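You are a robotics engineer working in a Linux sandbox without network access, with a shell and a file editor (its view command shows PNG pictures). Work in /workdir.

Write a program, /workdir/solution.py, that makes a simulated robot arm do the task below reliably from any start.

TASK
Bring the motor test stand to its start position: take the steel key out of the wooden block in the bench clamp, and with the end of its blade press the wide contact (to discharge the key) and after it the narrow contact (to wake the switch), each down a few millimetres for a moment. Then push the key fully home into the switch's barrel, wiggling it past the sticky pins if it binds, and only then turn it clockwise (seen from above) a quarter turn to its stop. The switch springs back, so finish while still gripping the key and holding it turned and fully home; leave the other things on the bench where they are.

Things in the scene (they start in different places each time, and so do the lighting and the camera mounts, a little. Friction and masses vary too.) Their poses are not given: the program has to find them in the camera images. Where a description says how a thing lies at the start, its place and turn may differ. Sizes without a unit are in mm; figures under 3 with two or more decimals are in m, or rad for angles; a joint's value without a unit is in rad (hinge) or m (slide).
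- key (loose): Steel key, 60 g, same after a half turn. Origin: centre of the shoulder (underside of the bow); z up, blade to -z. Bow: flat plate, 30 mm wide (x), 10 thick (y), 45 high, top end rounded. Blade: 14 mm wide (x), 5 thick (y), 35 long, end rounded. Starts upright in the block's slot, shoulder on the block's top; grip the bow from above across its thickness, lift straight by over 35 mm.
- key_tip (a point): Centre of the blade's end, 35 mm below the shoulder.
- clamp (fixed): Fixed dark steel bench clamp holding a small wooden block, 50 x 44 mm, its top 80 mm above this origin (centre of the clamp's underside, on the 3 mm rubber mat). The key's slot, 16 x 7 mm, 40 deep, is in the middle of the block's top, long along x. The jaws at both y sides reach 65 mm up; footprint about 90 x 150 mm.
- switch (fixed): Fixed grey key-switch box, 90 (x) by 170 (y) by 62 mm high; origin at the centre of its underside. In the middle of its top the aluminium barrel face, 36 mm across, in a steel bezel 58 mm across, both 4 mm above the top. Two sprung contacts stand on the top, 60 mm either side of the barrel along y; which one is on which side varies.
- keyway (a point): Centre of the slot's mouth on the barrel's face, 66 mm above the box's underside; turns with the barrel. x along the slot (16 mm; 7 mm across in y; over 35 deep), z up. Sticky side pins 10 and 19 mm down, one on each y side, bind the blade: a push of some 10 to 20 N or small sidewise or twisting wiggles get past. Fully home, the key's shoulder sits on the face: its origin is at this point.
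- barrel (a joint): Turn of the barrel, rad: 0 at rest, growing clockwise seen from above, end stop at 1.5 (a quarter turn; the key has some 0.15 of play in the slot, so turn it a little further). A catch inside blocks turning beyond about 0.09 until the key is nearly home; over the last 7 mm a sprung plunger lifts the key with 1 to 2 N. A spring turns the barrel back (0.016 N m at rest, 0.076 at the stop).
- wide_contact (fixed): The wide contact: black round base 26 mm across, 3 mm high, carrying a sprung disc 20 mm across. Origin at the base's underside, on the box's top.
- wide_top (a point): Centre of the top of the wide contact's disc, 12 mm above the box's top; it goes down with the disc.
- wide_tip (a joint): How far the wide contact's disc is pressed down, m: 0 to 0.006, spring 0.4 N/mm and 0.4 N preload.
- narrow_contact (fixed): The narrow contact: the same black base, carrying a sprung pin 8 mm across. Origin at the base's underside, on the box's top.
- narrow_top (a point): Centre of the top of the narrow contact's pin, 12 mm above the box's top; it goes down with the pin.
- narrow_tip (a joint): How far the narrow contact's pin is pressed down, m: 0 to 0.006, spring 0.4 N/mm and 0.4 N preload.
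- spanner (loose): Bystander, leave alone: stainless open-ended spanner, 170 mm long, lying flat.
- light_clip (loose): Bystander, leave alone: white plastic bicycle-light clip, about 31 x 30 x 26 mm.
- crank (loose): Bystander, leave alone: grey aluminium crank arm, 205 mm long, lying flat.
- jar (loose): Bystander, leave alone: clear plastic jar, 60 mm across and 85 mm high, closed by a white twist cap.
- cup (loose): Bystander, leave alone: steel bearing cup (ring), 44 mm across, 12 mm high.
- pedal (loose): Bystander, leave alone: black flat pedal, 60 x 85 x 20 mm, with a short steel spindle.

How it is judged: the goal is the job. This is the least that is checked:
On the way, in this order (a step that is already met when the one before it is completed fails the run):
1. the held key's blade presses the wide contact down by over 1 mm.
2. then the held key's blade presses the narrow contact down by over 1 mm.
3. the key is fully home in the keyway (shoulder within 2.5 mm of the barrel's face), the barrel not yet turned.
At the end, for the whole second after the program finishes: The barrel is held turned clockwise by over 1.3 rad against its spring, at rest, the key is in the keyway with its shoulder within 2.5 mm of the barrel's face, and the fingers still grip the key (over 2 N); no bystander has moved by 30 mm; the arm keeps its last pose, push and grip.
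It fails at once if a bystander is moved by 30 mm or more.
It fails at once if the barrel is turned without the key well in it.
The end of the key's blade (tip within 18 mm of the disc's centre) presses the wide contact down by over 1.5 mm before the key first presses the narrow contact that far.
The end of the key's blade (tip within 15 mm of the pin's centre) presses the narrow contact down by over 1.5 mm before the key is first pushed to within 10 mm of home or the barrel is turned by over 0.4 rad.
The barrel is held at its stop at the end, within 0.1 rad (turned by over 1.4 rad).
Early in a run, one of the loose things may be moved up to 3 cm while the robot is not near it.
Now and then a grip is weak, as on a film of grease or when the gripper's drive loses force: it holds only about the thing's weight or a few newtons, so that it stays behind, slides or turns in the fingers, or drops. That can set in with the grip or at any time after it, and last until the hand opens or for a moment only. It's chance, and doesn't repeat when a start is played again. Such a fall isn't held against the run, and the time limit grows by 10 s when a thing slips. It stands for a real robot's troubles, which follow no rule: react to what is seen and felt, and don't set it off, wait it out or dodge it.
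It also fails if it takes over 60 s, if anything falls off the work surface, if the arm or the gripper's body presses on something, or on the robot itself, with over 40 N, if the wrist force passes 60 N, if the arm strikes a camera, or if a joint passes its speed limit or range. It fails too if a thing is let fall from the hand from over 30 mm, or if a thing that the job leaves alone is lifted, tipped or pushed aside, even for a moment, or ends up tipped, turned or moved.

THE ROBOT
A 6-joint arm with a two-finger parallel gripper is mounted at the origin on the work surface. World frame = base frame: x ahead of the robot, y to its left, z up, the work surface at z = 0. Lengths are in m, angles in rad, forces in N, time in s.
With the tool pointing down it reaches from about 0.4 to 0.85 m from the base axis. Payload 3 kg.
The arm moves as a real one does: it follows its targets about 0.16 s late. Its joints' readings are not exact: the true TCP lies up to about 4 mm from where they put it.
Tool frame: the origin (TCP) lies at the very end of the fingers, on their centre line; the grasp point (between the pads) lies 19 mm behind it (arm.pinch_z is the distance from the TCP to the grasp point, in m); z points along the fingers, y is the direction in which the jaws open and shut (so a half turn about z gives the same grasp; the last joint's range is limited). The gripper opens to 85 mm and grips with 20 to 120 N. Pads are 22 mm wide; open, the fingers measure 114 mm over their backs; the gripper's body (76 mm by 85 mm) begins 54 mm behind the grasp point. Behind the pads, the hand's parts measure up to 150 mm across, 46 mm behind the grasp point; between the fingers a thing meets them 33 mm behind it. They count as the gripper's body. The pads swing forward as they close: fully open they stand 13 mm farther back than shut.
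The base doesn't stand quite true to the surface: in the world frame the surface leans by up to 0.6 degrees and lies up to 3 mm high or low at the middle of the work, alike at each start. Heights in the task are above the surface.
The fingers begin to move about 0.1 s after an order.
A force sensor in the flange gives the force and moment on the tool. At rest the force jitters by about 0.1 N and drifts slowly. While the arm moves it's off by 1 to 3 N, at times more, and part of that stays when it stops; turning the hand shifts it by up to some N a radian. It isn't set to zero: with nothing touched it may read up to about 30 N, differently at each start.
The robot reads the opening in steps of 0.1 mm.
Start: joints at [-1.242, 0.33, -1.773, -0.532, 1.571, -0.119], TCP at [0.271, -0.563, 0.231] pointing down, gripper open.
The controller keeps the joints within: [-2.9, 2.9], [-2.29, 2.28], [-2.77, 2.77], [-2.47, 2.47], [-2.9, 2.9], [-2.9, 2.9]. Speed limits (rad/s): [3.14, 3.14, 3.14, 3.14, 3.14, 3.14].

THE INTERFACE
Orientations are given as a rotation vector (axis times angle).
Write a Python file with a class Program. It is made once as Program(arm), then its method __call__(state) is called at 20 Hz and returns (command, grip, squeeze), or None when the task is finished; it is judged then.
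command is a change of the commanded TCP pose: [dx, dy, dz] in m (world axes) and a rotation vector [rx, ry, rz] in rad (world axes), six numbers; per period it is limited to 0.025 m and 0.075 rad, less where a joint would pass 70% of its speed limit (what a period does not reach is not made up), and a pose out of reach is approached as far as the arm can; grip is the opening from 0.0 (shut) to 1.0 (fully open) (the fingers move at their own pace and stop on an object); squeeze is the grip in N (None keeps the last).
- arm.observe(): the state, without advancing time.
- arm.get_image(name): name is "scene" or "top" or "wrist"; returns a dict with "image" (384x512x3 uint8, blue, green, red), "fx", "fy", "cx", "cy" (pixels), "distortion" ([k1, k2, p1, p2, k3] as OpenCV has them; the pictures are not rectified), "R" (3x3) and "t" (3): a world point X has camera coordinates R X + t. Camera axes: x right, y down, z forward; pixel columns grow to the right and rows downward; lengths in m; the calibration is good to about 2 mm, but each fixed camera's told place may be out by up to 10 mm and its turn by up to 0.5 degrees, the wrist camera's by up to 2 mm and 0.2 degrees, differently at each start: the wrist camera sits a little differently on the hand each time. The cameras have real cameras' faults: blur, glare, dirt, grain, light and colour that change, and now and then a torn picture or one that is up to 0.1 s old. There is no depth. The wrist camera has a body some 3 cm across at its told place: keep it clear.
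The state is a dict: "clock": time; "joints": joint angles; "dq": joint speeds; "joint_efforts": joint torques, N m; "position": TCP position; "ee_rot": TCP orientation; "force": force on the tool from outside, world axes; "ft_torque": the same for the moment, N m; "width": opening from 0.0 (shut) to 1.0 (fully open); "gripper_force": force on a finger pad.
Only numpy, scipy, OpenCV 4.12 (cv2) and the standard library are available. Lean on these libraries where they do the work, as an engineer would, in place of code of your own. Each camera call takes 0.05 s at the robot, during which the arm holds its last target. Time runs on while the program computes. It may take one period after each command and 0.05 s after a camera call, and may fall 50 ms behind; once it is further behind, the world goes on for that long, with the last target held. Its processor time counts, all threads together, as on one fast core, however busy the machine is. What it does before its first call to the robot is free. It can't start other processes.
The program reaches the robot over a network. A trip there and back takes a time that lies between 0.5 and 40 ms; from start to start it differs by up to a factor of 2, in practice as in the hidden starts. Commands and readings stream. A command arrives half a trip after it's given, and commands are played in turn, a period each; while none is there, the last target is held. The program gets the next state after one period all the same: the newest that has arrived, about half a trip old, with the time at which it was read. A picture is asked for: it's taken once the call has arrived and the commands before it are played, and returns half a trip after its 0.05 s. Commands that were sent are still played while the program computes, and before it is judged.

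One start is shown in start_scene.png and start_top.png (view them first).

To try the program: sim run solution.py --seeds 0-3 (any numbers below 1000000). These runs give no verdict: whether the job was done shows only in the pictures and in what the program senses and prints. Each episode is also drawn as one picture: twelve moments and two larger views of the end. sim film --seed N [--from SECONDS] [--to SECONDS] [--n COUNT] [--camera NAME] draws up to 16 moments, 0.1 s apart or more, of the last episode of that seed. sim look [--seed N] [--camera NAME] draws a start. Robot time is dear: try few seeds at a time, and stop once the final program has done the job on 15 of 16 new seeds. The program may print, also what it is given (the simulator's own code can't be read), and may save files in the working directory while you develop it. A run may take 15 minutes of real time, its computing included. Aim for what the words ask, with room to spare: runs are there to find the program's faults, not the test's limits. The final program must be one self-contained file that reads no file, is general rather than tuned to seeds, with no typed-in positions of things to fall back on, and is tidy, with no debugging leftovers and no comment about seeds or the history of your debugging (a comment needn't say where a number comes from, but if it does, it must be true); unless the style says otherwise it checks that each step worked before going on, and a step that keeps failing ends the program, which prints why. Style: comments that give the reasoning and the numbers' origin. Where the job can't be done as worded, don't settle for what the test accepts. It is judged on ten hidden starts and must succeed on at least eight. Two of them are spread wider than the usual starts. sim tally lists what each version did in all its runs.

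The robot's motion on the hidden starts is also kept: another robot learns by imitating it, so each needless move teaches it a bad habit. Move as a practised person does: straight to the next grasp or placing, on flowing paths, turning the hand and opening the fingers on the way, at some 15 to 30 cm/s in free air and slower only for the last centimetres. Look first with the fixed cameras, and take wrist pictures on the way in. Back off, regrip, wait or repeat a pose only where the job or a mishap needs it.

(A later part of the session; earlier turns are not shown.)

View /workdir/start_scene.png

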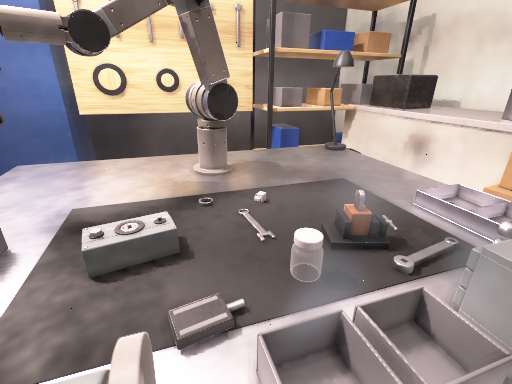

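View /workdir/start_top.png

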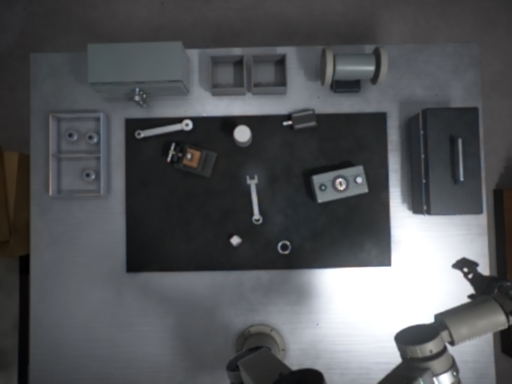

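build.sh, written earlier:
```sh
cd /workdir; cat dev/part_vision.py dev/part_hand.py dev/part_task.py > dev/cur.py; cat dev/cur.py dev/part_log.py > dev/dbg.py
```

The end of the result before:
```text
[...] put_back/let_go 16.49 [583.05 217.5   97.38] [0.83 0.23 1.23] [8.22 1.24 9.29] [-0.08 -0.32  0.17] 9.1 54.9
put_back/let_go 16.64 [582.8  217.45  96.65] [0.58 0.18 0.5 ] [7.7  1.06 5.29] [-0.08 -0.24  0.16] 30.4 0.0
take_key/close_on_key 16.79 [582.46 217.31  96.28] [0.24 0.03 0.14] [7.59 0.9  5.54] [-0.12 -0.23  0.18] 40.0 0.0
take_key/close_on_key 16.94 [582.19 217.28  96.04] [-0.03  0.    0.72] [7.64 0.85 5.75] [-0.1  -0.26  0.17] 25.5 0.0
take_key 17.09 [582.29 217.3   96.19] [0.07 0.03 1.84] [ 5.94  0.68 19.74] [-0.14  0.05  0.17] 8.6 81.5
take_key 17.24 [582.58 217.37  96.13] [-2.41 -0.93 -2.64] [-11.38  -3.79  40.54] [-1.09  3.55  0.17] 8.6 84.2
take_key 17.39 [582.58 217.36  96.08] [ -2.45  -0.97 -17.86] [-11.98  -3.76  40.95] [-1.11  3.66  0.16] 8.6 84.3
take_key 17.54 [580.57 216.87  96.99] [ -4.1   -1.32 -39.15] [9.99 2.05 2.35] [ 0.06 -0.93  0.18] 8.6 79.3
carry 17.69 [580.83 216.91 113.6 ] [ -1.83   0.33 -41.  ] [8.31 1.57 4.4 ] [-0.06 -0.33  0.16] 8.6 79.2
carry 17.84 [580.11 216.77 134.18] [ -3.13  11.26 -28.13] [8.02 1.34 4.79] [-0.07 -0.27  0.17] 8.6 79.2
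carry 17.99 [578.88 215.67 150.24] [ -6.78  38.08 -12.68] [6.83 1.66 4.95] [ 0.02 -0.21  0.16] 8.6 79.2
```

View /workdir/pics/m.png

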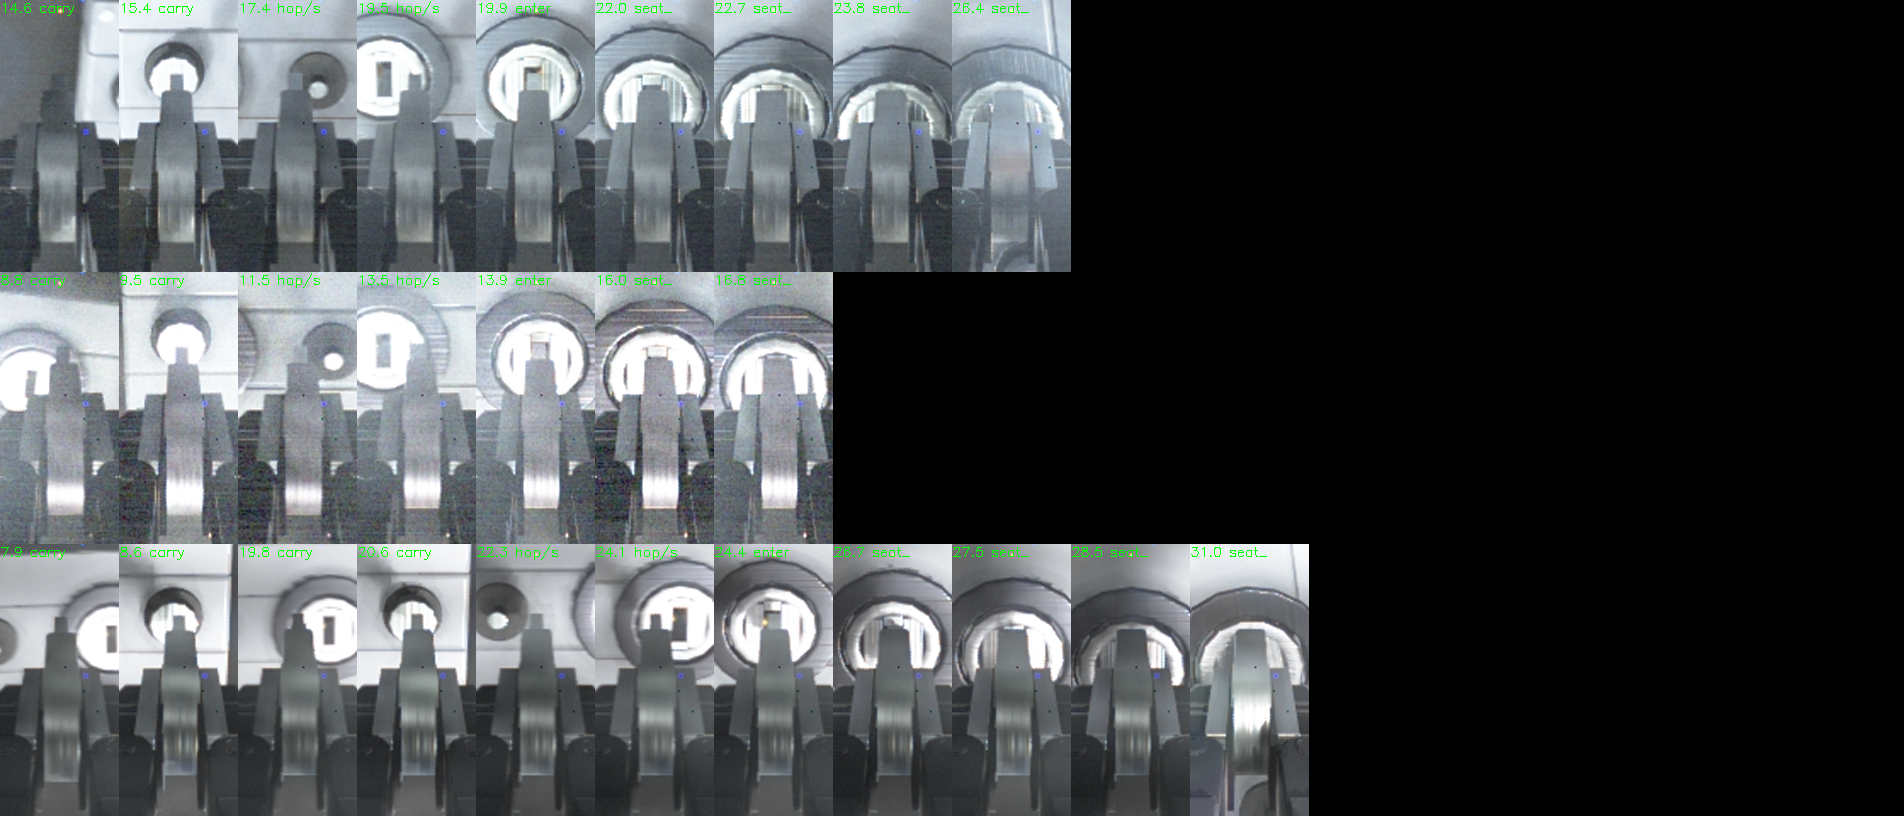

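```bash
cd /workdir; cat dev/part_hand.py dev/part_task.py; cat dev/part_log.py dev/build.sh dev/show.py
```

```bash
cd /workdir; cat dev/part_vision.py; sim tally
```

```text


# ---------------------------------------------------------------- the hand in its own camera
# Lengths in this part are mm in the tool's frame, in which z points along the fingers.

def in_tool_frame(cam, state):
    """The wrist camera's told pose relative to the tool. The arm must be at rest."""
    tool = Rotation.from_rotvec(state["ee_rot"]).as_matrix()
    return dict(cam, R=cam["R"] @ tool, t=cam["R"] @ state["position"] + cam["t"])


def mount_correction(cam):
    """What to add to the wrist camera's t so that the fully open pads are where it sees them.

    The told place is out by up to 2 mm. The key has only 1 mm of play in the keyway, and
    gripped 2 mm off the wrist's axis it drags on the barrel with over 60 N in the turn.
    """
    front, inner, outer, tip = 9.5, 42.65, 50.3, -15.9     # the pads' box, measured in pictures
    edges = (((8, inner, tip), (-7, inner, tip)),
             ((-front, inner, tip - 4), (-front, inner, tip - 30)),
             ((front, inner + 0.5, tip), (front, outer - 0.5, tip)),
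             ((front, outer, tip - 1), (front, outer, tip - 8)))
    image = despeckle(brightness(cam))
    steps = np.arange(-9, 9.01, 0.25)
    evidence = []
    for side in (1, -1):
        for start, end in edges:
            points = np.linspace(start, end, 20) * (1, side, 1) * MM
            pixels = project(cam, points)
            normal = (pixels[-1] - pixels[0])[::-1] * (1, -1)
            normal /= np.linalg.norm(normal)
            profile = sample(image, pixels[:, None] + normal * steps[:, None]).mean(0)
            pixels_per_mm = [np.mean((project(cam, points + nudge) - pixels) @ normal)
                             for nudge in np.eye(3) * MM]
            # Either polarity counts, and the root lets a faint edge on the mat count too.
            evidence.append((pixels_per_mm, np.sqrt(abs(np.gradient(profile)))))
    shift = np.zeros(3)
    for span in (3.5, 0.5):
        trials = shift + np.stack(np.meshgrid(*[np.linspace(-span, span, 21)] * 3), -1).reshape(-1, 3)
        scores = sum(np.interp(trials @ scale, steps, strength) for scale, strength in evidence)
        shift = trials[np.argmax(scores - 0.05 * trials[:, 2] ** 2)]
    return cam["R"] @ shift * MM


class KeyView:
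    """Watches the held key's silhouette, redrawn on an upright plane in front of the pads.

    A 'row' is the z at which a line of sight meets that plane. The shoulder's row moves by
    about 1 mm for each mm that the key slides, and by 0.7 mm for each 0.01 rad that it swings.
    """

    PLANE = 11.0
    STEP = 0.25
    YS = np.arange(-8, 8.01, STEP)
    ROWS = np.arange(-8, 62.01, STEP)
    # The corners (x, z from the shoulder's centre) that make the silhouette, measured in pictures.
    CORNERS = np.array([(14.6, 0.0), (6.2, 35.0)])

    def __init__(self, cam):
        y, z = np.meshgrid(self.YS, self.ROWS)
        self.pixels = project(cam, np.stack([np.full_like(y, self.PLANE), y, z], -1) * MM)
        self.eye = eye_of(cam) / MM

    def rows(self, corners):
        ex, _, ez = self.eye
        return ez + (corners[:, 1] - ez) * (ex - self.PLANE) / (ex - corners[:, 0])

    def corners(self, key, slide=0.0, swing=0.0):
        """The corners of a key held at key (m) that then slid out and swung about the pads."""
        pivot = np.array([0.0, -19.0])
        corners = self.CORNERS + (key[0] / MM, -key[2] / MM + slide) - pivot
        return corners @ yaw_matrix(swing)[:2, :2] + pivot

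    def outline_scores(self, across, along, half, blind, start):
        """For each row: how well a plain strip of this half width runs from start and ends there."""
        rim = abs(abs(self.YS) - half) < 0.6
        sides = (across[:, rim & (self.YS < 0)].max(1) + across[:, rim & (self.YS > 0)].max(1)) / 2
        clutter = np.maximum(across, along)[:, abs(self.YS) < half - 1.4].mean(1)
        # Clutter is counted 2 mm late, so that the end itself does not count as clutter.
        gain = 0.5 * np.minimum(sides, 2) - 1.5 * np.roll(clutter, 8) - 0.15
        end = along[:, (abs(self.YS) < half - 0.5) & (abs(self.YS) >= blind)].mean(1)
        scores = np.cumsum(gain * (self.ROWS > start)) * self.STEP + 2 * end
        return np.where(self.ROWS > start, scores, -np.inf), end

    def moved(self, cam, key, only_inwards):
        """None unless the key has clearly moved; then the rows of its shoulder and blade's end."""
        view = sample(cv2.medianBlur(cam["image"], 3), self.pixels).astype(np.float32)
        across = cv2.GaussianBlur(np.gradient(view, axis=1), (0, 0), 1, sigmaY=4)
        along = cv2.GaussianBlur(np.gradient(view, axis=0), (0, 0), 1.5, sigmaY=2.5)
        # The steel shades gradually along z, which is no edge; the view is stretched 2.2 times in z.
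        along = 2.2 * (along - median_filter(along, (41, 1, 1)))
        across, along = (np.linalg.norm(slope, axis=2) for slope in (across, along))
        noise = np.median(across[:40, abs(self.YS) < 3]) + 0.4
        across, along = (np.log1p((slope / (2 * noise)) ** 2) for slope in (across, along))

        scores, end = self.outline_scores(across, along, 4.85, 2.7, -6)
        best = np.argmax(scores)
        expected = abs(self.ROWS - self.rows(self.corners(key))[0]) < 2.5
        if scores[best] < scores[expected].max() + 3 or end[best] < 0.8:
            return None
        if only_inwards and best > np.argmax(expected):
            return None
        blade, _ = self.outline_scores(across, along, 2.3, 0, self.ROWS[best] + 4)
        return np.array([self.ROWS[best], self.ROWS[np.argmax(blade)]])

    def after_sliding(self, key, rows):
        """The key's new place in the hand if it only slid, as it must in a slot."""
        slide = least_squares(lambda s: self.rows(self.corners(key, s[0]))[0] - rows[0], [0.0]).x[0]
        return key - (0, 0, slide * MM)

    def after_swinging(self, key, rows):
        """The place of an upright key with its blade's end where this one's now is."""
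        def misfit(motion):
            # The blade's end is the harder to see; the last term prefers a small swing.
            return [*((self.rows(self.corners(key, *motion)) - rows) * (1, 0.5)), 8 * motion[1]]
        motion = least_squares(misfit, [0.0, 0.0], loss="soft_l1", x_scale=(1, 0.01)).x
        dx, dz = (self.corners(key, *motion) - self.corners(key))[1] * MM
        return key + (dx, 0, -dz)


# ---------------------------------------------------------------- motion

PERIOD = 0.05
CRUISE = 0.26                          # m/s in free air
RAMP = 0.5                             # s to reach it
TURN_RATE = 1.2                        # rad/s; the controller allows 1.5


def progress(u, ramp):
    """Share of a stroke done at time share u; the speed rises and falls as half a cosine."""
    u = min(max(u, 0.0), 1.0)
    if u > 0.5:
        return 1 - progress(1 - u, ramp)
    if u < ramp:
        return (u / 2 - ramp / (2 * np.pi) * np.sin(np.pi * u / ramp)) / (1 - ramp)
    return (u - ramp / 2) / (1 - ramp)


def outward(pose, length):
    """A level step away from the robot's base."""
    return np.append(pose[:2] / np.linalg.norm(pose[:2]) * length, (0.0, 0.0))


class Path:
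    """The commanded pose as a sum of overlapping strokes, so moves and corrections blend."""

    def __init__(self, pose):
        self.goal = pose.copy()
        self.sent = pose.copy()
        self.strokes = []

    def add(self, change, start, duration):
        """Add a stroke and return the time at which it ends."""
        self.strokes.append((change, start, duration))
        self.goal = self.goal + change
        return start + duration

    def halt(self):
        self.goal, self.strokes = self.sent.copy(), []

    def command(self, time):
        self.strokes = [s for s in self.strokes if time < s[1] + s[2]]
        left = sum(change * (1 - progress((time - start) / duration, min(0.5, RAMP / duration)))
                   for change, start, duration in self.strokes)
        step = self.goal - left - self.sent
        # The controller drops what exceeds 0.025 m or 0.075 rad; send the excess next time.
        step /= max(1.0, np.linalg.norm(step[:3]) / 0.0245, abs(step[3]) / 0.072)
        self.sent = self.sent + step
        return [*step[:3], 0.0, 0.0, step[3]]


# ---------------------------------------------------------------- the task

GRIP_HEIGHT = 11 * MM                  # TCP above the shoulder: the pads then cover the bow
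CARRY_HEIGHT = 115 * MM                # of the blade's end: 30 mm over the jar, the tallest thing
READY = 40 * MM / OPENING              # 15 mm clear of the bow on each side
EASED = 22 * MM / OPENING              # lets go, yet keeps a key in the keyway from toppling
SQUEEZE = 80.0

# Measured on the robot.
START_SAG = np.array([0.0, -0.27, 0.6]) * MM   # the first reading lies this short of the target
CONTACT_TRAVEL = 3 * MM                # a contact comes to a firm stop here, at about 1.6 N
STOP_ANGLE = 1.68                      # hand's turn at the stop: 1.5, 0.15 of play, the pads' give
# The elbow sticks when it reverses, and the hand then strays 2 to 4 mm along the radius.
# A brief radial lead of this size breaks it loose in time.
ELBOW_LEAD = 3 * MM
ELBOW_LAG = 0.4 * MM                   # what is left of that, outwards, at the end of a descent
# The arm answers about 0.25 s after a command and is some 16 N/mm stiff. So near contact the
# target is kept a fixed lead below the hand: each mm gives 4 mm/s, and at most about 16 N.
TOUCH_LEAD = 1.3 * MM
ENTRY_LEAD = 2.0 * MM
PUSH_LEAD = 3.3 * MM
HOME_LEAD = 0.8 * MM

# Places to try, in mm along and across a slot, if the blade lands beside it; it has 1 mm of play.
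SEARCH = ((0, 0), (0, 1.2), (0, -1.2), (2, 0), (-2, 0), (4, 0), (-4, 0))


class Program:
    """Each step is a generator that yields one command per period."""

    def __init__(self, arm):
        self.arm = arm
        self.eyes = Eyes()
        self.grip = 1.0
        self.holding = False
        self.key = np.zeros(3)             # the shoulder's centre from the TCP: along, across, up
        self.forces = deque(maxlen=6)
        self.job = self.run()

    def __call__(self, state):
        self.state, self.now = state, state["clock"]
        self.forces.append(state["force"])
        try:
            return next(self.job), self.grip, SQUEEZE
        except StopIteration:
            print(f"Done at {self.now:.1f} s: the key is home and held at the barrel's stop.")
        except Failure as reason:
            print(f"Stopped at {self.now:.1f} s: {reason}.")
        return None

    def run(self):
        self.path = Path(np.append(self.position + START_SAG, self.yaw))
        cam = in_tool_frame(self.arm.get_image("wrist"), self.state)
        self.mount = mount_correction(cam)
        self.key_view = KeyView(dict(cam, t=cam["t"] + self.mount))
        yield from self.survey()
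        yield from self.reach_key()
        # The places still to visit, as y on the switch: wide contact, narrow contact, keyway.
        places = [self.wide * CONTACT_Y, -self.wide * CONTACT_Y, 0.0]
        for _ in range(4):
            try:
                yield from self.take_key()
                yield from self.carry(places[0])
                while len(places) > 1:
                    yield from self.press(places[0])
                    places.pop(0)
                    yield from self.hop(places[0])
                yield from self.enter(lambda: self.switch, self.spot_switch)
                yield from self.seat_and_turn()
                return
            except Slipped as mishap:
                print(f"{self.now:.1f} s: {mishap}; gripping it anew in the block.")
                yield from self.put_back()
        raise Failure("the key keeps slipping")

    # ------------------------------------------------------------ sensing and waiting

    @property
    def position(self):
        return self.state["position"]

    @property
    def yaw(self):
        x_axis = Rotation.from_rotvec(self.state["ee_rot"]).apply((1, 0, 0))
        return np.arctan2(x_axis[1], x_axis[0])

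    @property
    def gripping(self):
        return 6 * MM < self.state["width"] * OPENING < 14 * MM     # the bow is 10 mm thick

    def distance(self, pose):
        return np.linalg.norm(self.position[:2] - pose[:2])

    def resting_force(self):
        """The sensor's zero shifts with every move, so it is taken just before each contact."""
        return np.median(self.forces, 0)

    def tick(self, ahead=0.0):
        yield self.path.command(self.now + PERIOD + ahead)
        if not self.holding:
            return
        if self.state["gripper_force"] > SQUEEZE / 4:
            self.last_firm = self.now
        if not self.gripping:
            self.holding = False
            raise Slipped("the key left the fingers")
        if self.now > self.last_firm + 0.6:
            self.holding = False
            raise Slipped("the gripper lost its force")

    def until(self, done, patience, what=None):
        """Go on until done(). If that takes too long: fail, or without a 'what' just return."""
        deadline = self.now + patience
        while not done():
            if self.now > deadline:
                if what:
                    raise Failure(f"the arm did not {what}")
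                return
            yield from self.tick()

    def until_time(self, time):
        while self.now < time:
            yield from self.tick()

    def until_below(self, z):
        yield from self.until(lambda: self.position[2] < z, 4, "come down")

    def picture(self):
        # The target stands still for about two periods, so send one of them in advance.
        yield from self.tick(PERIOD)
        cam = self.arm.get_image("wrist")
        self.state = self.arm.observe()
        self.now = self.state["clock"]
        return dict(cam, t=cam["t"] + self.mount)

    def survey(self):
        for _ in range(4):
            found = self.eyes.survey(self.arm.get_image("top"))
            self.now = self.arm.observe()["clock"]
            if found:
                break
            yield from self.until_time(self.now + 0.3)
        else:
            raise Failure("the top camera does not show both the clamp and the switch")
        self.block, self.switch, side = found
        # The last joint reads about (bearing - 0.13 - yaw) and may not pass 2.9. Of the two ways
        # to face the keyway, take the one that leaves room for the turn.
        bearing = np.arctan2(self.switch[1], self.switch[0])
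        yaw = half_turns(self.switch[3], bearing - 0.13 + STOP_ANGLE - 2.7 + np.pi / 2)
        self.wide = side * round(np.cos(yaw - self.switch[3]))
        self.switch[3] = yaw
        self.block[3] = half_turns(self.block[3], np.clip((yaw + self.yaw) / 2, -0.3, 0.3))

    def spot_block(self):
        """Update the block's pose from a wrist picture; returns by how much it changed."""
        for _ in range(10):
            pose = self.eyes.see_block((yield from self.picture()), self.block)
< truncated lines 329-423 >
...e"] > SQUEEZE / 2, 1.2)
        if not self.gripping:
            raise Failure("the fingers did not find the key upright in the slot")
        self.holding, self.last_firm = True, self.now
        # The fingers centre the key across its thickness.
        along = ((slot[:3] - self.position) @ yaw_matrix(slot[3]))[0]
        self.key = np.array([along, 0.0, shoulder_z - self.position[2]])

    def take_key(self):
        yield from self.close_on_key(self.block, self.block[2])
        start = self.now
        self.to_height(CARRY_HEIGHT + BLADE - self.key[2], 0.9)
        self.path.add(outward(self.block, ELBOW_LEAD), start + 0.07, 0.15)
        self.path.add(outward(self.block, -ELBOW_LEAD), start + 0.4, 0.35)
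        # By then the target has risen 55 mm, so the 35 mm blade is out before the hand swerves.
        yield from self.until_time(start + 0.55)

    def carry(self, y):
        """Sweep over to a place on the switch and start down to it."""
        end = self.across(self.tool_for(self.switch, y))
        yield from self.until(lambda: self.distance(self.switch) < 0.12
                              and self.distance(self.path.goal) < 0.11, 8, "reach the switch")
        yield from self.spot_switch(rough=True)
        end = self.across(self.tool_for(self.switch, y), least=max(0.4, end - self.now))
        self.to_height(self.tool_for(self.switch, z=CONTACT_TOP + 2 * MM)[2], 0.8, end - 0.4)
        yield from self.until_below(self.tool_for(self.switch, z=CONTACT_TOP + 24 * MM)[2])
        yield from self.steady(self.spot_switch)
        self.across(self.tool_for(self.switch, y), least=0.3)

    def press(self, y):
        """Press a contact to its stop. The spring alone is too soft to tell from the noise."""
        stop = self.tool_for(self.switch, z=CONTACT_TOP - CONTACT_TRAVEL)[2]
        self.to_height(stop + 0.5 * MM, 0.3)
        yield from self.until_below(stop + 4 * MM)
        rest, deadline = self.resting_force(), self.now + 5
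        # Well above the expected stop, ask for more than the moving sensor's error can fake.
        while (self.state["force"] - rest)[2] < (4 if self.position[2] < stop + 1.5 * MM else 8):
            if self.position[2] < stop - 4.5 * MM:
                self.key[2] += stop - self.position[2]
                raise Slipped("the key gave way on the contact")
            if self.now > deadline:
                raise Failure("the arm did not press the contact")
            self.creep_down(TOUCH_LEAD)
            yield from self.tick()
        self.path.halt()
        miss = self.position[2] - stop
        if abs(miss) > 3 * MM:
            self.key[2] -= miss
            raise Slipped("the key met the contact at the wrong height")
        self.key[2] -= miss / 2            # touch and sight are each good to about 0.5 mm

    def hop(self, y):
        """Arc from a pressed contact to the next place. The arm's lag gives the press its moment."""
        start = self.now
        self.to_height(self.tool_for(self.switch, z=CONTACT_TOP + 9 * MM)[2], 0.4)
        end = self.across(self.tool_for(self.switch, y), start + 0.25)
        landing = (CONTACT_TOP if y else 0.0) + 2.5 * MM
        self.to_height(self.tool_for(self.switch, z=landing)[2], 0.5, end - 0.3)
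        self.path.add(outward(self.switch, ELBOW_LEAD), start + 0.1, 0.3)
        self.path.add(outward(self.switch, -ELBOW_LEAD), end - 0.2, 0.4)
        yield from self.until(lambda: self.distance(self.path.goal) < 30 * MM, 3, "cross over")
        yield from self.steady(self.spot_switch)
        self.across(self.tool_for(self.switch, y), least=0.2)

    def enter(self, slot, spot=None):
        """Feel the blade 4 mm into a slot; slot() is its latest pose, which spot() refreshes."""
        for x, y in np.array(SEARCH) * MM:
            self.to_height(self.tool_for(slot(), z=2.5 * MM)[2], 0.3)
            yield from self.until_below(self.tool_for(slot(), z=7 * MM)[2])
            if spot:
                yield from self.steady(spot)
            self.across(self.tool_for(slot(), y, x=x) - outward(slot(), ELBOW_LAG / 2))
            yield from self.until(lambda: self.distance(self.path.goal) < 0.7 * MM, 1.2)
            self.rest, deadline = self.resting_force(), self.now + 4
            while (self.state["force"] - self.rest)[2] < 5 and self.now < deadline:
                if self.depth_in(slot()) > 4 * MM:
                    return
                self.creep_down(ENTRY_LEAD)
                yield from self.tick()
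            self.path.halt()
            yield from self.until_time(self.to_height(self.tool_for(slot(), z=5 * MM)[2], 0.3) + 0.3)
        raise Failure("the blade does not enter the slot")

    def seat_and_turn(self):
        doubt = 1.2 * MM                   # how far home may lie from where it is expected
        for _ in range(4):
            try:
                yield from self.seat(doubt)
                yield from self.turn()
                return
            except Slipped as mishap:
                if not self.gripping or self.depth_in(self.switch) < 6 * MM:
                    raise                  # the key would not stand in the keyway by itself
                print(f"{self.now:.1f} s: {mishap}; gripping it anew in the keyway.")
                yield from self.regrip()
                doubt = 5 * MM
        raise Failure("the key cannot be held home and turned")

    def check_pushed_key(self):
        rows = yield from self.key_movement(pushed=True)
        if rows is not None:
            self.key = self.key_view.after_sliding(self.key, rows)
            raise Slipped("the key slid up in the fingers")

    def seat(self, doubt):
        """Push the key past the pins until its shoulder sits on the barrel's face."""
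        home = self.tool_for(self.switch, z=-BLADE)[2]
        # The turn is free of side loads if the wrist's axis is the barrel's, so let the slot's
        # play take up the key's offset in the hand. The last push deflects the wrist outwards.
        centred = offset(self.path.goal, np.clip(self.key[0], -0.7 * MM, 0.7 * MM))
        self.across(centred - outward(self.switch, ELBOW_LAG / 2), least=1.0)
        looks = [d for d in (14 * MM, 24 * MM) if d > self.depth_in(self.switch)]  # past each pin
        track, wiggles = deque(maxlen=10), 0
        while True:
            above = self.position[2] - home
            force = self.state["force"] - self.rest
            track.append(self.position[2])
            stalled = len(track) == track.maxlen and track[0] - track[-1] < 0.3 * MM
            # The plunger and the pins' friction make up to 4 N; more than that is the shoulder.
            if above < doubt + 0.8 * MM and force[2] > 6 and (doubt < 2 * MM or stalled):
                break
            if above < -doubt - 1.5 * MM:
                self.key[2] -= above
                raise Slipped("the key gave way in the push")
            if stalled and force[2] > 6 and not self.path.strokes:
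                wiggles += 1
                if wiggles > 8:
                    raise Failure("the key binds in the keyway")
                self.wiggle()
            if force[2] < 25:
                self.creep_down(np.clip(above - doubt / 2, HOME_LEAD, PUSH_LEAD))
            self.give_way(force, 10, -np.inf, 25)
            if looks and BLADE - above > looks[0]:
                looks.pop(0)
                yield from self.check_pushed_key()
            else:
                yield from self.tick()
        self.path.goal[2] = self.position[2] - 0.2 * MM
        self.key[2] -= above
        yield from self.check_pushed_key()

    def wiggle(self):
        """A twist each way, well within the 0.15 rad of play, so that the barrel stays put."""
        for i, twist in enumerate((0.06, -0.12, 0.06)):
            self.path.add(np.array([0, 0, 0, twist]), self.now + 0.2 * i, 0.25)

    def turn(self):
        """Turn clockwise until the torque shows the stop."""
        start, rest = self.path.goal[3], self.state["ft_torque"][2]
        share, before_stop, deadline = 0.0, rest, self.now + 8
        while True:
            turned, torque = start - self.yaw, self.state["ft_torque"][2]
            force = self.state["force"] - self.rest
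            # The torque's zero drifts by up to 0.6 N m a radian, the stop gives 6 N m a radian.
            if turned < 1.5:
                before_stop = torque
                if torque - rest > 0.6 + 0.7 * turned:
                    raise Slipped("the catch blocks the turn")
            elif torque - before_stop > (0.15 if turned > 1.62 else 0.6):
                break
            if turned > 1.9 or self.now > deadline:
                raise Failure("the barrel's stop was not felt")
            # Slow down under a side load, to give the arm time to yield.
            share += PERIOD / 1.8 * np.clip((45 - np.linalg.norm(force)) / 20, 0, 1)
            self.path.goal[3] = min(self.path.goal[3], start - STOP_ANGLE * progress(share, 0.28))
            if share >= 1:
                self.path.goal[3] = min(self.path.goal[3], self.yaw - 0.025)
            self.give_way(force, 20, 3, 20)
            yield from self.tick()
        self.path.goal[3] = self.yaw - 0.01
        yield from self.check_pushed_key()
        if self.state["gripper_force"] < SQUEEZE / 4:
            raise Slipped("the gripper lost its force")

    # ------------------------------------------------------------ after a slip

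    def let_go(self, opening):
        self.holding, self.grip = False, opening
        yield from self.until(lambda: self.state["width"] > 0.9 * opening, 2, "open its fingers")

    def regrip(self):
        """Take a fresh hold of the key where it stands in the keyway."""
        self.holding = False
        self.path.halt()
        shoulder_z = max(self.position[2] + self.key[2], self.switch[2])
        if abs(self.path.goal[3] - self.switch[3]) > 0.1:
            # Let the spring down gently.
            yield from self.until_time(self.across(np.append(self.path.goal[:3], self.switch[3])) + 0.25)
        yield from self.let_go(EASED)
        self.across(self.switch)
        yield from self.until_time(self.to_height(shoulder_z + GRIP_HEIGHT, 0.3) + 0.4)
        self.rest = self.resting_force()
        yield from self.close_on_key(self.switch, shoulder_z)
        # While loose it may have sunk, or been lifted by the plunger.
        rows = yield from self.key_movement()
        if rows is not None:
            self.key = self.key_view.after_sliding(self.key, rows)

    def put_back(self):
        """Stand the key in the block again, open the hand and bring it to the grip."""
        self.holding = False
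        self.path.halt()
        if self.gripping:
            yield from self.until_time(self.to_height(CARRY_HEIGHT + BLADE - self.key[2], 0.6) - 0.25)
            end = self.across(self.tool_for(self.block))
            self.to_height(self.tool_for(self.block, z=5 * MM)[2], 0.6, end - 0.3)
            yield from self.until_time(end)
        if self.gripping:
            yield from self.enter(lambda: self.block)
            # A key that hangs askew straightens in the slot if the hand moves over the slot.
            self.across(self.block, least=1.5)
            deadline = self.now + 4
            while (self.position[2] > self.block[2] + GRIP_HEIGHT and self.now < deadline
                   and np.linalg.norm(self.state["force"] - self.rest) < 12):
                self.creep_down(np.clip(BLADE - self.depth_in(self.block), TOUCH_LEAD, PUSH_LEAD))
                yield from self.tick()
            self.path.halt()
        elif self.distance(self.block) > 40 * MM:
            raise Failure("the key fell, and a lying key cannot be gripped as the job needs")
        yield from self.let_go(READY)
        end = self.across(self.block)
        self.to_height(self.block[2] + GRIP_HEIGHT,
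                       0.3 + abs(self.position[2] - self.block[2] - GRIP_HEIGHT) / 0.12, end)


import pickle, time, sys
np.set_printoptions(precision=4, suppress=True, linewidth=200)
_P = Program
class _Arm:
    def __init__(s, arm, owner): s.arm, s.owner = arm, owner
    def observe(s): return s.arm.observe()
    def get_image(s, name):
        c = s.arm.get_image(name); s.owner.ims.append(dict(c, st=s.arm.observe(), tag=s.owner.tag(), name=name)); return c
FAULT = None
class Program(_P):
    def __init__(s, arm):
        s.log, s.ims = [], []; s.name = '/workdir/data/r_%d.pkl' % int.from_bytes(__import__('os').urandom(3),'big')
        super().__init__(_Arm(arm, s)); print(s.name)
    def note(s, *a): print('%.2f' % s.now, *[np.round(x*1000,1) if isinstance(x,np.ndarray) and abs(x).max()<3 else x for x in a])
    def tag(s):
        names = []; f = sys._getframe()
        if s.job.gi_running:
            while f: names.append(f.f_code.co_name); f = f.f_back
            names = names[::-1]; names = names[names.index('run'):] if 'run' in names else names
            names = names[len(names)-names[::-1].index('run')-1:]
        else:
            g = s.job
            while g is not None and g.gi_frame is not None: names.append(g.gi_code.co_name); g = g.gi_yieldfrom
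        return '/'.join(n for n in names[1:] if n not in ('tick', 'until', 'until_time', 'picture', 'get_image', 'tag'))
    def __call__(s, st):
        try: c = super().__call__(st)
        except Exception:
            import traceback; traceback.print_exc(file=sys.stdout); c = None
        tag = s.tag()
        s.log.append((st, s.path.sent.copy(), tag))
        if c is not None and FAULT: c = FAULT(s, st, tag, c)
        if c is None: s.summary()
        if c is None or np.linalg.norm(st['force'] - s.log[0][0]['force']) > 52: pickle.dump((s.log, s.ims), open(s.name, 'wb'))
        return c
    def summary(s):
        import itertools; out = []; prev = s.log[0][0]['force']
        for k, g in itertools.groupby(s.log, lambda l: l[2].split('/')[1] if l[2].startswith('seat_and_turn/') else l[2].split('/')[0]):
            g = list(g); F = np.array([l[0]['force'] for l in g])
            if k in ('press', 'enter', 'take_key'): prev = F[0]
            out.append('%s@%.1f:%.0fN' % (k, g[0][0]['clock'], np.linalg.norm(F - prev, axis=1).max()))
        print(*out)
        st = s.log[-1][0]
        print('key', s.key * 1000, 'turned %.3f' % (s.switch[3] - s.yaw), 'F', (st['force'] - getattr(s, 'rest', 0)).round(1), 'TCP-keyway', ((st['position'] - s.switch[:3]) * 1000).round(1), 'q6 %.2f' % st['joints'][5], 'grip %.0f' % st['gripper_force'])
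cd /workdir; cat dev/part_vision.py dev/part_hand.py dev/part_task.py > dev/cur.py; cat dev/cur.py dev/part_log.py > dev/dbg.py
import sys,pickle,cv2,numpy as np
np.set_printoptions(precision=2,suppress=True,linewidth=200)
log,ims=pickle.load(open(sys.argv[1],'rb'))
for st,p,tag in log:
    if tag.split("/")[0] in sys.argv[2:]: print(tag,round(st['clock'],2),(st['position']*1000),(st['position']-p[:3])*1000,st['force'],st['ft_torque'],round(st['width']*85,1),round(st['gripper_force'],1))
```

```text
"""Key switch: take the key, press the wide and then the narrow contact, push it home, turn it.

The top camera finds the clamp and the switch to within about 25 mm. On the way in, the wrist
camera fits their outlines to a fraction of a millimetre, its own mount error having been
measured on the open pads. Contacts, slot, shoulder and stop are then found by touch. The wrist
pictures also watch the key in the fingers: if it slips, it is stood in a slot and gripped anew.
"""
from collections import deque

import cv2
import numpy as np
from scipy.ndimage import median_filter
from scipy.optimize import least_squares
from scipy.spatial.transform import Rotation

MM = 1e-3
UP = np.array([0.0, 0.0, 1.0, 0.0])    # poses are (x, y, z, yaw), the tool pointing down

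# Sizes from the task.
BLOCK_TOP = 80 * MM                    # the wrist camera refines both heights
FACE = 66 * MM
BLADE = 35 * MM
CONTACT_Y = 60 * MM
CONTACT_TOP = 8 * MM                   # above the barrel's face: 12 - 4 mm
OPENING = 85 * MM
JAW_DEPTH = 15                         # mm from the block's top down to the jaws
BLOCK_DEPTH = 55                       # mm from its top to its underside, measured in pictures


class Failure(Exception):
    """A step that cannot be completed; the text says why."""


class Slipped(Exception):
    """The key is no longer held as it was gripped, and must be gripped anew."""


# ---------------------------------------------------------------- geometry

def yaw_matrix(yaw):
    c, s = np.cos(yaw), np.sin(yaw)
    return np.array([[c, -s, 0.0], [s, c, 0.0], [0.0, 0.0, 1.0]])


def place(pose, points):
    """World coordinates of points given in the frame of a pose."""
    return np.asarray(points) @ yaw_matrix(pose[3]).T + pose[:3]


def offset(pose, x=0.0, y=0.0, z=0.0):
    return np.append(place(pose, (x, y, z)), pose[3])


def half_turns(yaw, middle):
    """The yaw, changed by half turns, that lies within a quarter turn of middle."""
    return yaw - np.pi * np.round((yaw - middle) / np.pi)


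def eye_of(cam):
    return -cam["R"].T @ cam["t"]


def project(cam, points):
    """Pixels of world points, by OpenCV's lens model.

    cv2.projectPoints also works out its Jacobian, which is too slow for whole maps.
    """
    p = points @ cam["R"].T + cam["t"]
    x, y = p[..., 0] / p[..., 2], p[..., 1] / p[..., 2]
    k1, k2, p1, p2, k3 = cam["distortion"]
    r = np.minimum(x * x + y * y, 2.0)     # the polynomial folds back far outside the picture
    gain = 1 + r * (k1 + r * (k2 + r * k3))
    u = x * gain + 2 * p1 * x * y + p2 * (r + 2 * x * x)
    v = y * gain + 2 * p2 * x * y + p1 * (r + 2 * y * y)
    return np.stack([cam["fx"] * u + cam["cx"], cam["fy"] * v + cam["cy"]], -1)


def sample(image, pixels):
    return cv2.remap(image, pixels.astype(np.float32), None, cv2.INTER_LINEAR,
                     borderMode=cv2.BORDER_REPLICATE)


def blur(image, sigma):
    return cv2.GaussianBlur(image, (0, 0), sigma)


def brightness(cam):
    return cv2.cvtColor(cam["image"], cv2.COLOR_BGR2GRAY).astype(np.float32)


def orangeness(cam):
    """Red less blue: the wooden block is the only orange thing on the mat."""
    return cam["image"][..., 2].astype(np.float32) - cam["image"][..., 0]


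def without_cast(orange, grey):
    """Take off the light's tint: nearly all the bench is grey, at every level of brightness."""
    level = (grey / 16).astype(np.intp)
    tint = np.bincount(level.ravel(), orange.ravel()) / np.maximum(np.bincount(level.ravel()), 1)
    return orange - np.interp(grey / 16 - 0.5, np.arange(len(tint)), tint).astype(np.float32)


LINEAR = (255 * np.linspace(0, 1, 256) ** 2.2).astype(np.float32)


def despeckle(image):
    """The wrist camera has hot pixels; its pictures are fine enough for a median."""
    return blur(cv2.medianBlur(image, 3), 0.7)


# ---------------------------------------------------------------- rough search

CELL = 3 * MM                          # plan views: about one pixel of the top camera


def plan_view(cam, image, centre, half_x, half_y):
    """The picture redrawn on the level plane through centre; returns it and its world grid."""
    xs = np.arange(-half_x, half_x, CELL) + centre[0]
    ys = np.arange(-half_y, half_y, CELL) + centre[1]
    grid = np.stack([*np.meshgrid(xs, ys, indexing="ij"),
                     np.full((len(xs), len(ys)), centre[2])], -1)
    return sample(image, project(cam, grid)), grid


def without_glare(view):
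    """Glare and shadows are smooth: keep only the detail finer than about 20 mm."""
    return view - blur(view, 6)


def draw_switch(yaw):
    """Plan view of the switch: bright barrel, dark bezel and contacts, grey top, black mat."""
    size = 69                              # cells; holds the box at any yaw
    fine = (np.arange(3 * size) - (3 * size - 1) / 2) * CELL / 3 / MM
    x, y = np.tensordot(yaw_matrix(-yaw)[:2, :2], np.meshgrid(fine, fine, indexing="ij"), 1)
    r, contact = np.hypot(x, y), np.hypot(x, abs(y) - 60)
    view = np.select([r < 18, r < 29, contact < 13, (abs(x) < 45) & (abs(y) < 85)],
                     [1.3, 0.4, 0.5, 1.0], 0.0).astype(np.float32)
    return without_glare(blur(cv2.resize(view, (size, size), interpolation=cv2.INTER_AREA), 0.8))


def match_switch(view, grid, patterns):
    """Pose and score of the best of the (yaw, pattern) pairs in a plan view."""
    view = without_glare(view)
    found = []
    for yaw, pattern in patterns:
        _, score, _, (col, row) = cv2.minMaxLoc(
            cv2.matchTemplate(view, pattern, cv2.TM_CCOEFF_NORMED))
        half = len(pattern) // 2
        found.append((np.append(grid[row + half, col + half], yaw), score))
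    return max(found, key=lambda match: match[1])


def clamp_yaw(cam, grey, centre):
    """Yaw of the clamp about a block's centre, and the contrast (grey levels) that says so.

    The block is too nearly square to tell, so this looks for the spindle's bright cross bar.
    Measured in pictures, that is 66 mm long, 79 mm out along y and 30 mm below the block's top.
    """
    yaws = np.radians(np.arange(-180, 180, 3))
    x, y = np.meshgrid(np.linspace(-28, 28, 12), np.arange(55, 104, 2.0))
    points = np.stack([x, y, np.full_like(x, -30)], -1).reshape(-1, 3) * MM
    seen = sample(grey, project(cam, np.array([place(np.append(centre, a), points) for a in yaws])))
    seen = seen.reshape(len(yaws), *x.shape)
    ridge = seen[:, 4:-4] - np.maximum(seen[:, :-8], seen[:, 8:])
    # Both arms of the bar must show.
    score = np.minimum(ridge[..., :6].mean(2), ridge[..., 6:].mean(2)).max(1)
    return yaws[np.argmax(score)], score.max()


def match_block(cam, orange, guess):
    """The pose near the guess at which the wood's silhouette best matches a wrist picture."""
    view, grid = plan_view(cam, orange, guess, 90 * MM, 90 * MM)
    eye, half = eye_of(cam), 16
    found = []
    for yaw in guess[3] + np.radians(np.arange(-20, 21, 10)):
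        pose = np.append(guess[:3], yaw)
        pattern = np.zeros((2 * half + 1, 2 * half + 1), np.uint8)
        # The part above the jaws, and the two end faces, which show all the way down.
        for xs, depth in (((-25, 25), JAW_DEPTH), ((25,), BLOCK_DEPTH), ((-25,), BLOCK_DEPTH)):
            corners = place(pose, np.array([(x, y, z) for x in xs for y in (-22, 22)
                                            for z in (0, -depth)]) * MM)
            on_plane = eye + (corners - eye) * ((pose[2] - eye[2]) / (corners[:, 2:] - eye[2]))
            cells = (on_plane - pose[:3])[:, 1::-1] / CELL + half
            cv2.fillConvexPoly(pattern, cv2.convexHull(np.int32(cells * 16)), 255, cv2.LINE_AA, 4)
        _, score, _, (col, row) = cv2.minMaxLoc(
            cv2.matchTemplate(view, pattern.astype(np.float32), cv2.TM_CCOEFF_NORMED))
        found.append((np.append(grid[row + half, col + half], yaw), score))
    return max(found, key=lambda match: match[1])[0]


# ---------------------------------------------------------------- fine fit
# An outline is an array of rows (point, direction towards the brighter side) in a thing's frame.

def edge(start, end, count, brighter):
    points = np.linspace(start, end, count) * MM
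    return np.hstack([points, np.tile(brighter, (count, 1))])


def rectangle(half_x, half_y, z, counts, inside):
    """inside is +1 if the inside is the brighter, else -1. The corners are left out."""
    sides = []
    for s in (1, -1):
        sides.append(edge((s * half_x, -0.8 * half_y, z), (s * half_x, 0.8 * half_y, z),
                          counts[1], (-s * inside, 0, 0)))
        sides.append(edge((-0.85 * half_x, s * half_y, z), (0.85 * half_x, s * half_y, z),
                          counts[0], (0, -s * inside, 0)))
    return np.vstack(sides)


def circle(y, radius, z, count, inside, wall=0, eye=np.zeros(3)):
    """On the camera's side a raised disc's outline is the foot of its wall."""
    angles = np.arange(count) * 2 * np.pi / count
    outward = np.stack([np.cos(angles), np.sin(angles), 0 * angles], -1)
    points = (outward * radius + (0, y, z)) * MM
    points[:, 2] -= wall * MM * (np.sum((eye - points) * outward, 1) > 0)
    return np.hstack([points, -inside * outward])


def switch_outline(eye):
    """Box top, bezel, barrel, slot and both contacts' bases, about the keyway."""
    return np.vstack([rectangle(45, 85, -4, (24, 36), 1),
                      circle(0, 28.7, 0, 48, -1, 4, eye), circle(0, 17.5, 0, 32, 1),
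                      rectangle(8, 3.5, 0, (10, 4), -1),
                      circle(60, 13, -1, 20, -1, 3, eye), circle(-60, 13, -1, 20, -1, 3, eye)])


def block_outline(eye):
    """The wood's silhouette about the slot's mouth; the key hides the middle of the ends."""
    parts = []
    for s in (1, -1):
        z = -JAW_DEPTH if s * eye[1] > 22 * MM else 0
        parts.append(edge((-22, s * 22.3, z), (22, s * 22.3, z), 30, (0, -s, 0)))
        z = -BLOCK_DEPTH if s * eye[0] > 25 * MM else 0
        for side in (1, -1):
            parts.append(edge((s * 25.3, side * 8, z), (s * 25.3, side * 19, z), 10, (-s, 0, 0)))
    return np.vstack(parts)


def strongest_edges(image, pixels, normals, reach):
    """Along each normal, within reach pixels: where the picture brightens most, and how much."""
    steps = np.arange(-reach - 1, reach + 1.01, 0.5)
    profile = sample(image, pixels[:, None] + normals[:, None] * steps[:, None])
    slope = profile[:, 2:] - profile[:, :-2]
    nearness = np.exp(-0.5 * (steps[2:-2] / reach) ** 2)
    k = np.argmax(slope[:, 1:-1] * nearness, 1) + 1
    before, peak, after = (slope[np.arange(len(k)), k + i] for i in (-1, 0, 1))
    vertex = 0.5 * (before - after) / np.minimum(before - 2 * peak + after, -1e-6)
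    return steps[k + 1] + 0.5 * np.clip(vertex, -1, 1), peak


def fit_outline(cam, image, outline, pose, height_slack, reaches=(10, 6, 3, 2.5)):
    """Move a pose until its outline lies on the picture's edges (robust Gauss-Newton).

    Returns the pose and the share of the outline that lies within 1.2 px of a clear edge.
    """
    pose, height = pose.copy(), pose[2]
    rows, cols = image.shape
    for reach in reaches:
        model = outline((eye_of(cam) - pose[:3]) @ yaw_matrix(pose[3]))
        points, brighter = model[:, :3], model[:, 3:]
        pixels = project(cam, place(pose, points))
        along = project(cam, place(pose, points + np.cross(brighter, (0, 0, MM)))) - pixels
        normals = along[:, ::-1] * (1, -1) / np.linalg.norm(along, axis=1, keepdims=True)
        across = project(cam, place(pose, points + brighter * MM)) - pixels
        normals *= np.sign(np.sum(across * normals, 1, keepdims=True))
        miss, strength = strongest_edges(image, pixels, normals, reach)
        inside = np.all((pixels > reach) & (pixels < (cols - reach, rows - reach)), 1)
        clear = inside * np.clip(strength / max(np.percentile(strength, 60), 2.0), 0, 1)
        jacobian = np.stack([np.sum((project(cam, place(pose + nudge, points)) - pixels)
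                                    * normals, 1) / 1e-4 for nudge in np.eye(4) * 1e-4], 1)
        change = np.zeros(4)
        for scale in reach / np.array([1, 2, 4, 4]):
            weight = clear / (1 + ((miss - jacobian @ change) / scale) ** 2)
            change = np.linalg.lstsq(
                np.vstack([jacobian * weight[:, None], UP / height_slack]),
                np.append(miss * weight, (height - pose[2]) / height_slack), rcond=None)[0]
        pose += change
    return pose, np.mean((abs(miss - jacobian @ change) < 1.2) & (clear > 0.25))


def wide_side(cam, grey, switch):
    """+1 or -1: the y side of the wide contact.

    At 7 mm from its centre the wide contact shows bright metal, the narrow one its black base.
    """
    plus, minus = (sample(grey, project(cam, place(switch, circle(y, 7, 8, 16, 1)[:, :3]))[None])
                   .mean() for y in (60, -60))
    return 1 if plus > minus else -1


class Eyes:
    """Finds the block (pose of its slot's mouth) and the switch (pose of the keyway)."""

    def __init__(self):
        self.patterns = [(yaw, draw_switch(yaw)) for yaw in np.radians(np.arange(-90, 90, 10))]

    def survey(self, cam):
        """Block, switch and the wide contact's side, from the top camera; None if unclear."""
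        grey = brightness(cam)
        # All that the arm reaches in front of it, and room for the switch's pattern around that.
        area = 0.34, 0.54
        switch, score = match_switch(*plan_view(cam, grey, (0.6, 0, FACE), *area), self.patterns)
        switch, _ = fit_outline(cam, grey, switch_outline, switch, 0.1 * MM, (2.5, 1.5))

        # Flare can be orange too: of the three most orange spots, favour the one with a spindle.
        wood, grid = plan_view(cam, without_cast(orangeness(cam), grey), (0.6, 0, BLOCK_TOP), *area)
        spots = blur(wood, 4) - blur(wood, 10)
        found = []
        for _ in range(3):
            _, amount, _, (col, row) = cv2.minMaxLoc(spots)
            yaw, bar = clamp_yaw(cam, grey, grid[row, col])
            found.append((amount * np.clip(bar, 3, 25), np.append(grid[row, col], yaw)))
            cv2.circle(spots, (col, row), 20, 0, -1)
        evidence, block = max(found, key=lambda spot: spot[0])
        if score < 0.5 or evidence < 60:
            return None
        return block, switch, wide_side(cam, grey, switch)

    def see_block(self, cam, guess):
        """The block's pose in a wrist picture, or None. The guess may be 40 mm out."""
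        orange = despeckle(orangeness(cam))
        pose, _ = fit_outline(cam, orange, block_outline, match_block(cam, orange, guess),
                              2 * MM, (6, 4, 3))
        # The size gives the height, so the last fit uses light without the picture's gamma,
        # in which blur makes bright things look larger.
        light = cv2.LUT(cam["image"], LINEAR)
        pose, share = fit_outline(cam, despeckle(light[..., 2] - 0.4 * light[..., 0]),
                                  block_outline, pose, 10 * MM, (3, 2.5))
        return pose if share > 0.6 and abs(pose[2] - BLOCK_TOP) < 12 * MM else None

    def see_switch(self, cam, guess, rough):
        """The keyway's pose in a wrist picture, or None. A rough guess may be 35 mm out."""
        grey, reaches = despeckle(brightness(cam)), (5, 2.5)
        if rough:
            near = [(half_turns(yaw, guess[3]), pattern) for yaw, pattern in self.patterns
                    if abs(half_turns(yaw, guess[3]) - guess[3]) < 0.3]
            guess, _ = match_switch(*plan_view(cam, grey, guess, 0.14, 0.14), near)
            reaches = (10, 6, 3, 2.5)
        pose, share = fit_outline(cam, grey, switch_outline, guess, 10 * MM, reaches)
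        return pose if share > 0.5 and abs(pose[2] - FACE) < 12 * MM else None
version 1, dev/grab.py: 1 runs, on seeds 0; peak wrist force 0 N, highest fall 0 mm, largest shift of a thing to be left alone 0 mm
version 2, dev/survey.py: 3 runs, on seeds 1-3; peak wrist force 3 N, highest fall 0 mm, largest shift of a thing to be left alone 0 mm
version 3, dev/proto.py: 3 runs, on seeds 1-3; peak wrist force 63 N, highest fall 0 mm, largest shift of a thing to be left alone 0 mm
version 4, dev/dbg.py: 3 runs, on seeds 1-3; peak wrist force 40 N, highest fall 0 mm, largest shift of a thing to be left alone 0 mm
version 5, dev/dbg.py: 6 runs, on seeds 4-9; peak wrist force 61 N, highest fall 0 mm, largest shift of a thing to be left alone 0 mm
version 6, dev/dbg.py: 8 runs, on seeds 4-6,10-14; peak wrist force 40 N, highest fall 0 mm, largest shift of a thing to be left alone 0 mm
version 7, dev/dbg.py: 6 runs, on seeds 1,6,12,15-17; peak wrist force 44 N, highest fall 0 mm, largest shift of a thing to be left alone 0 mm
The program as it stands hasn't run.
```

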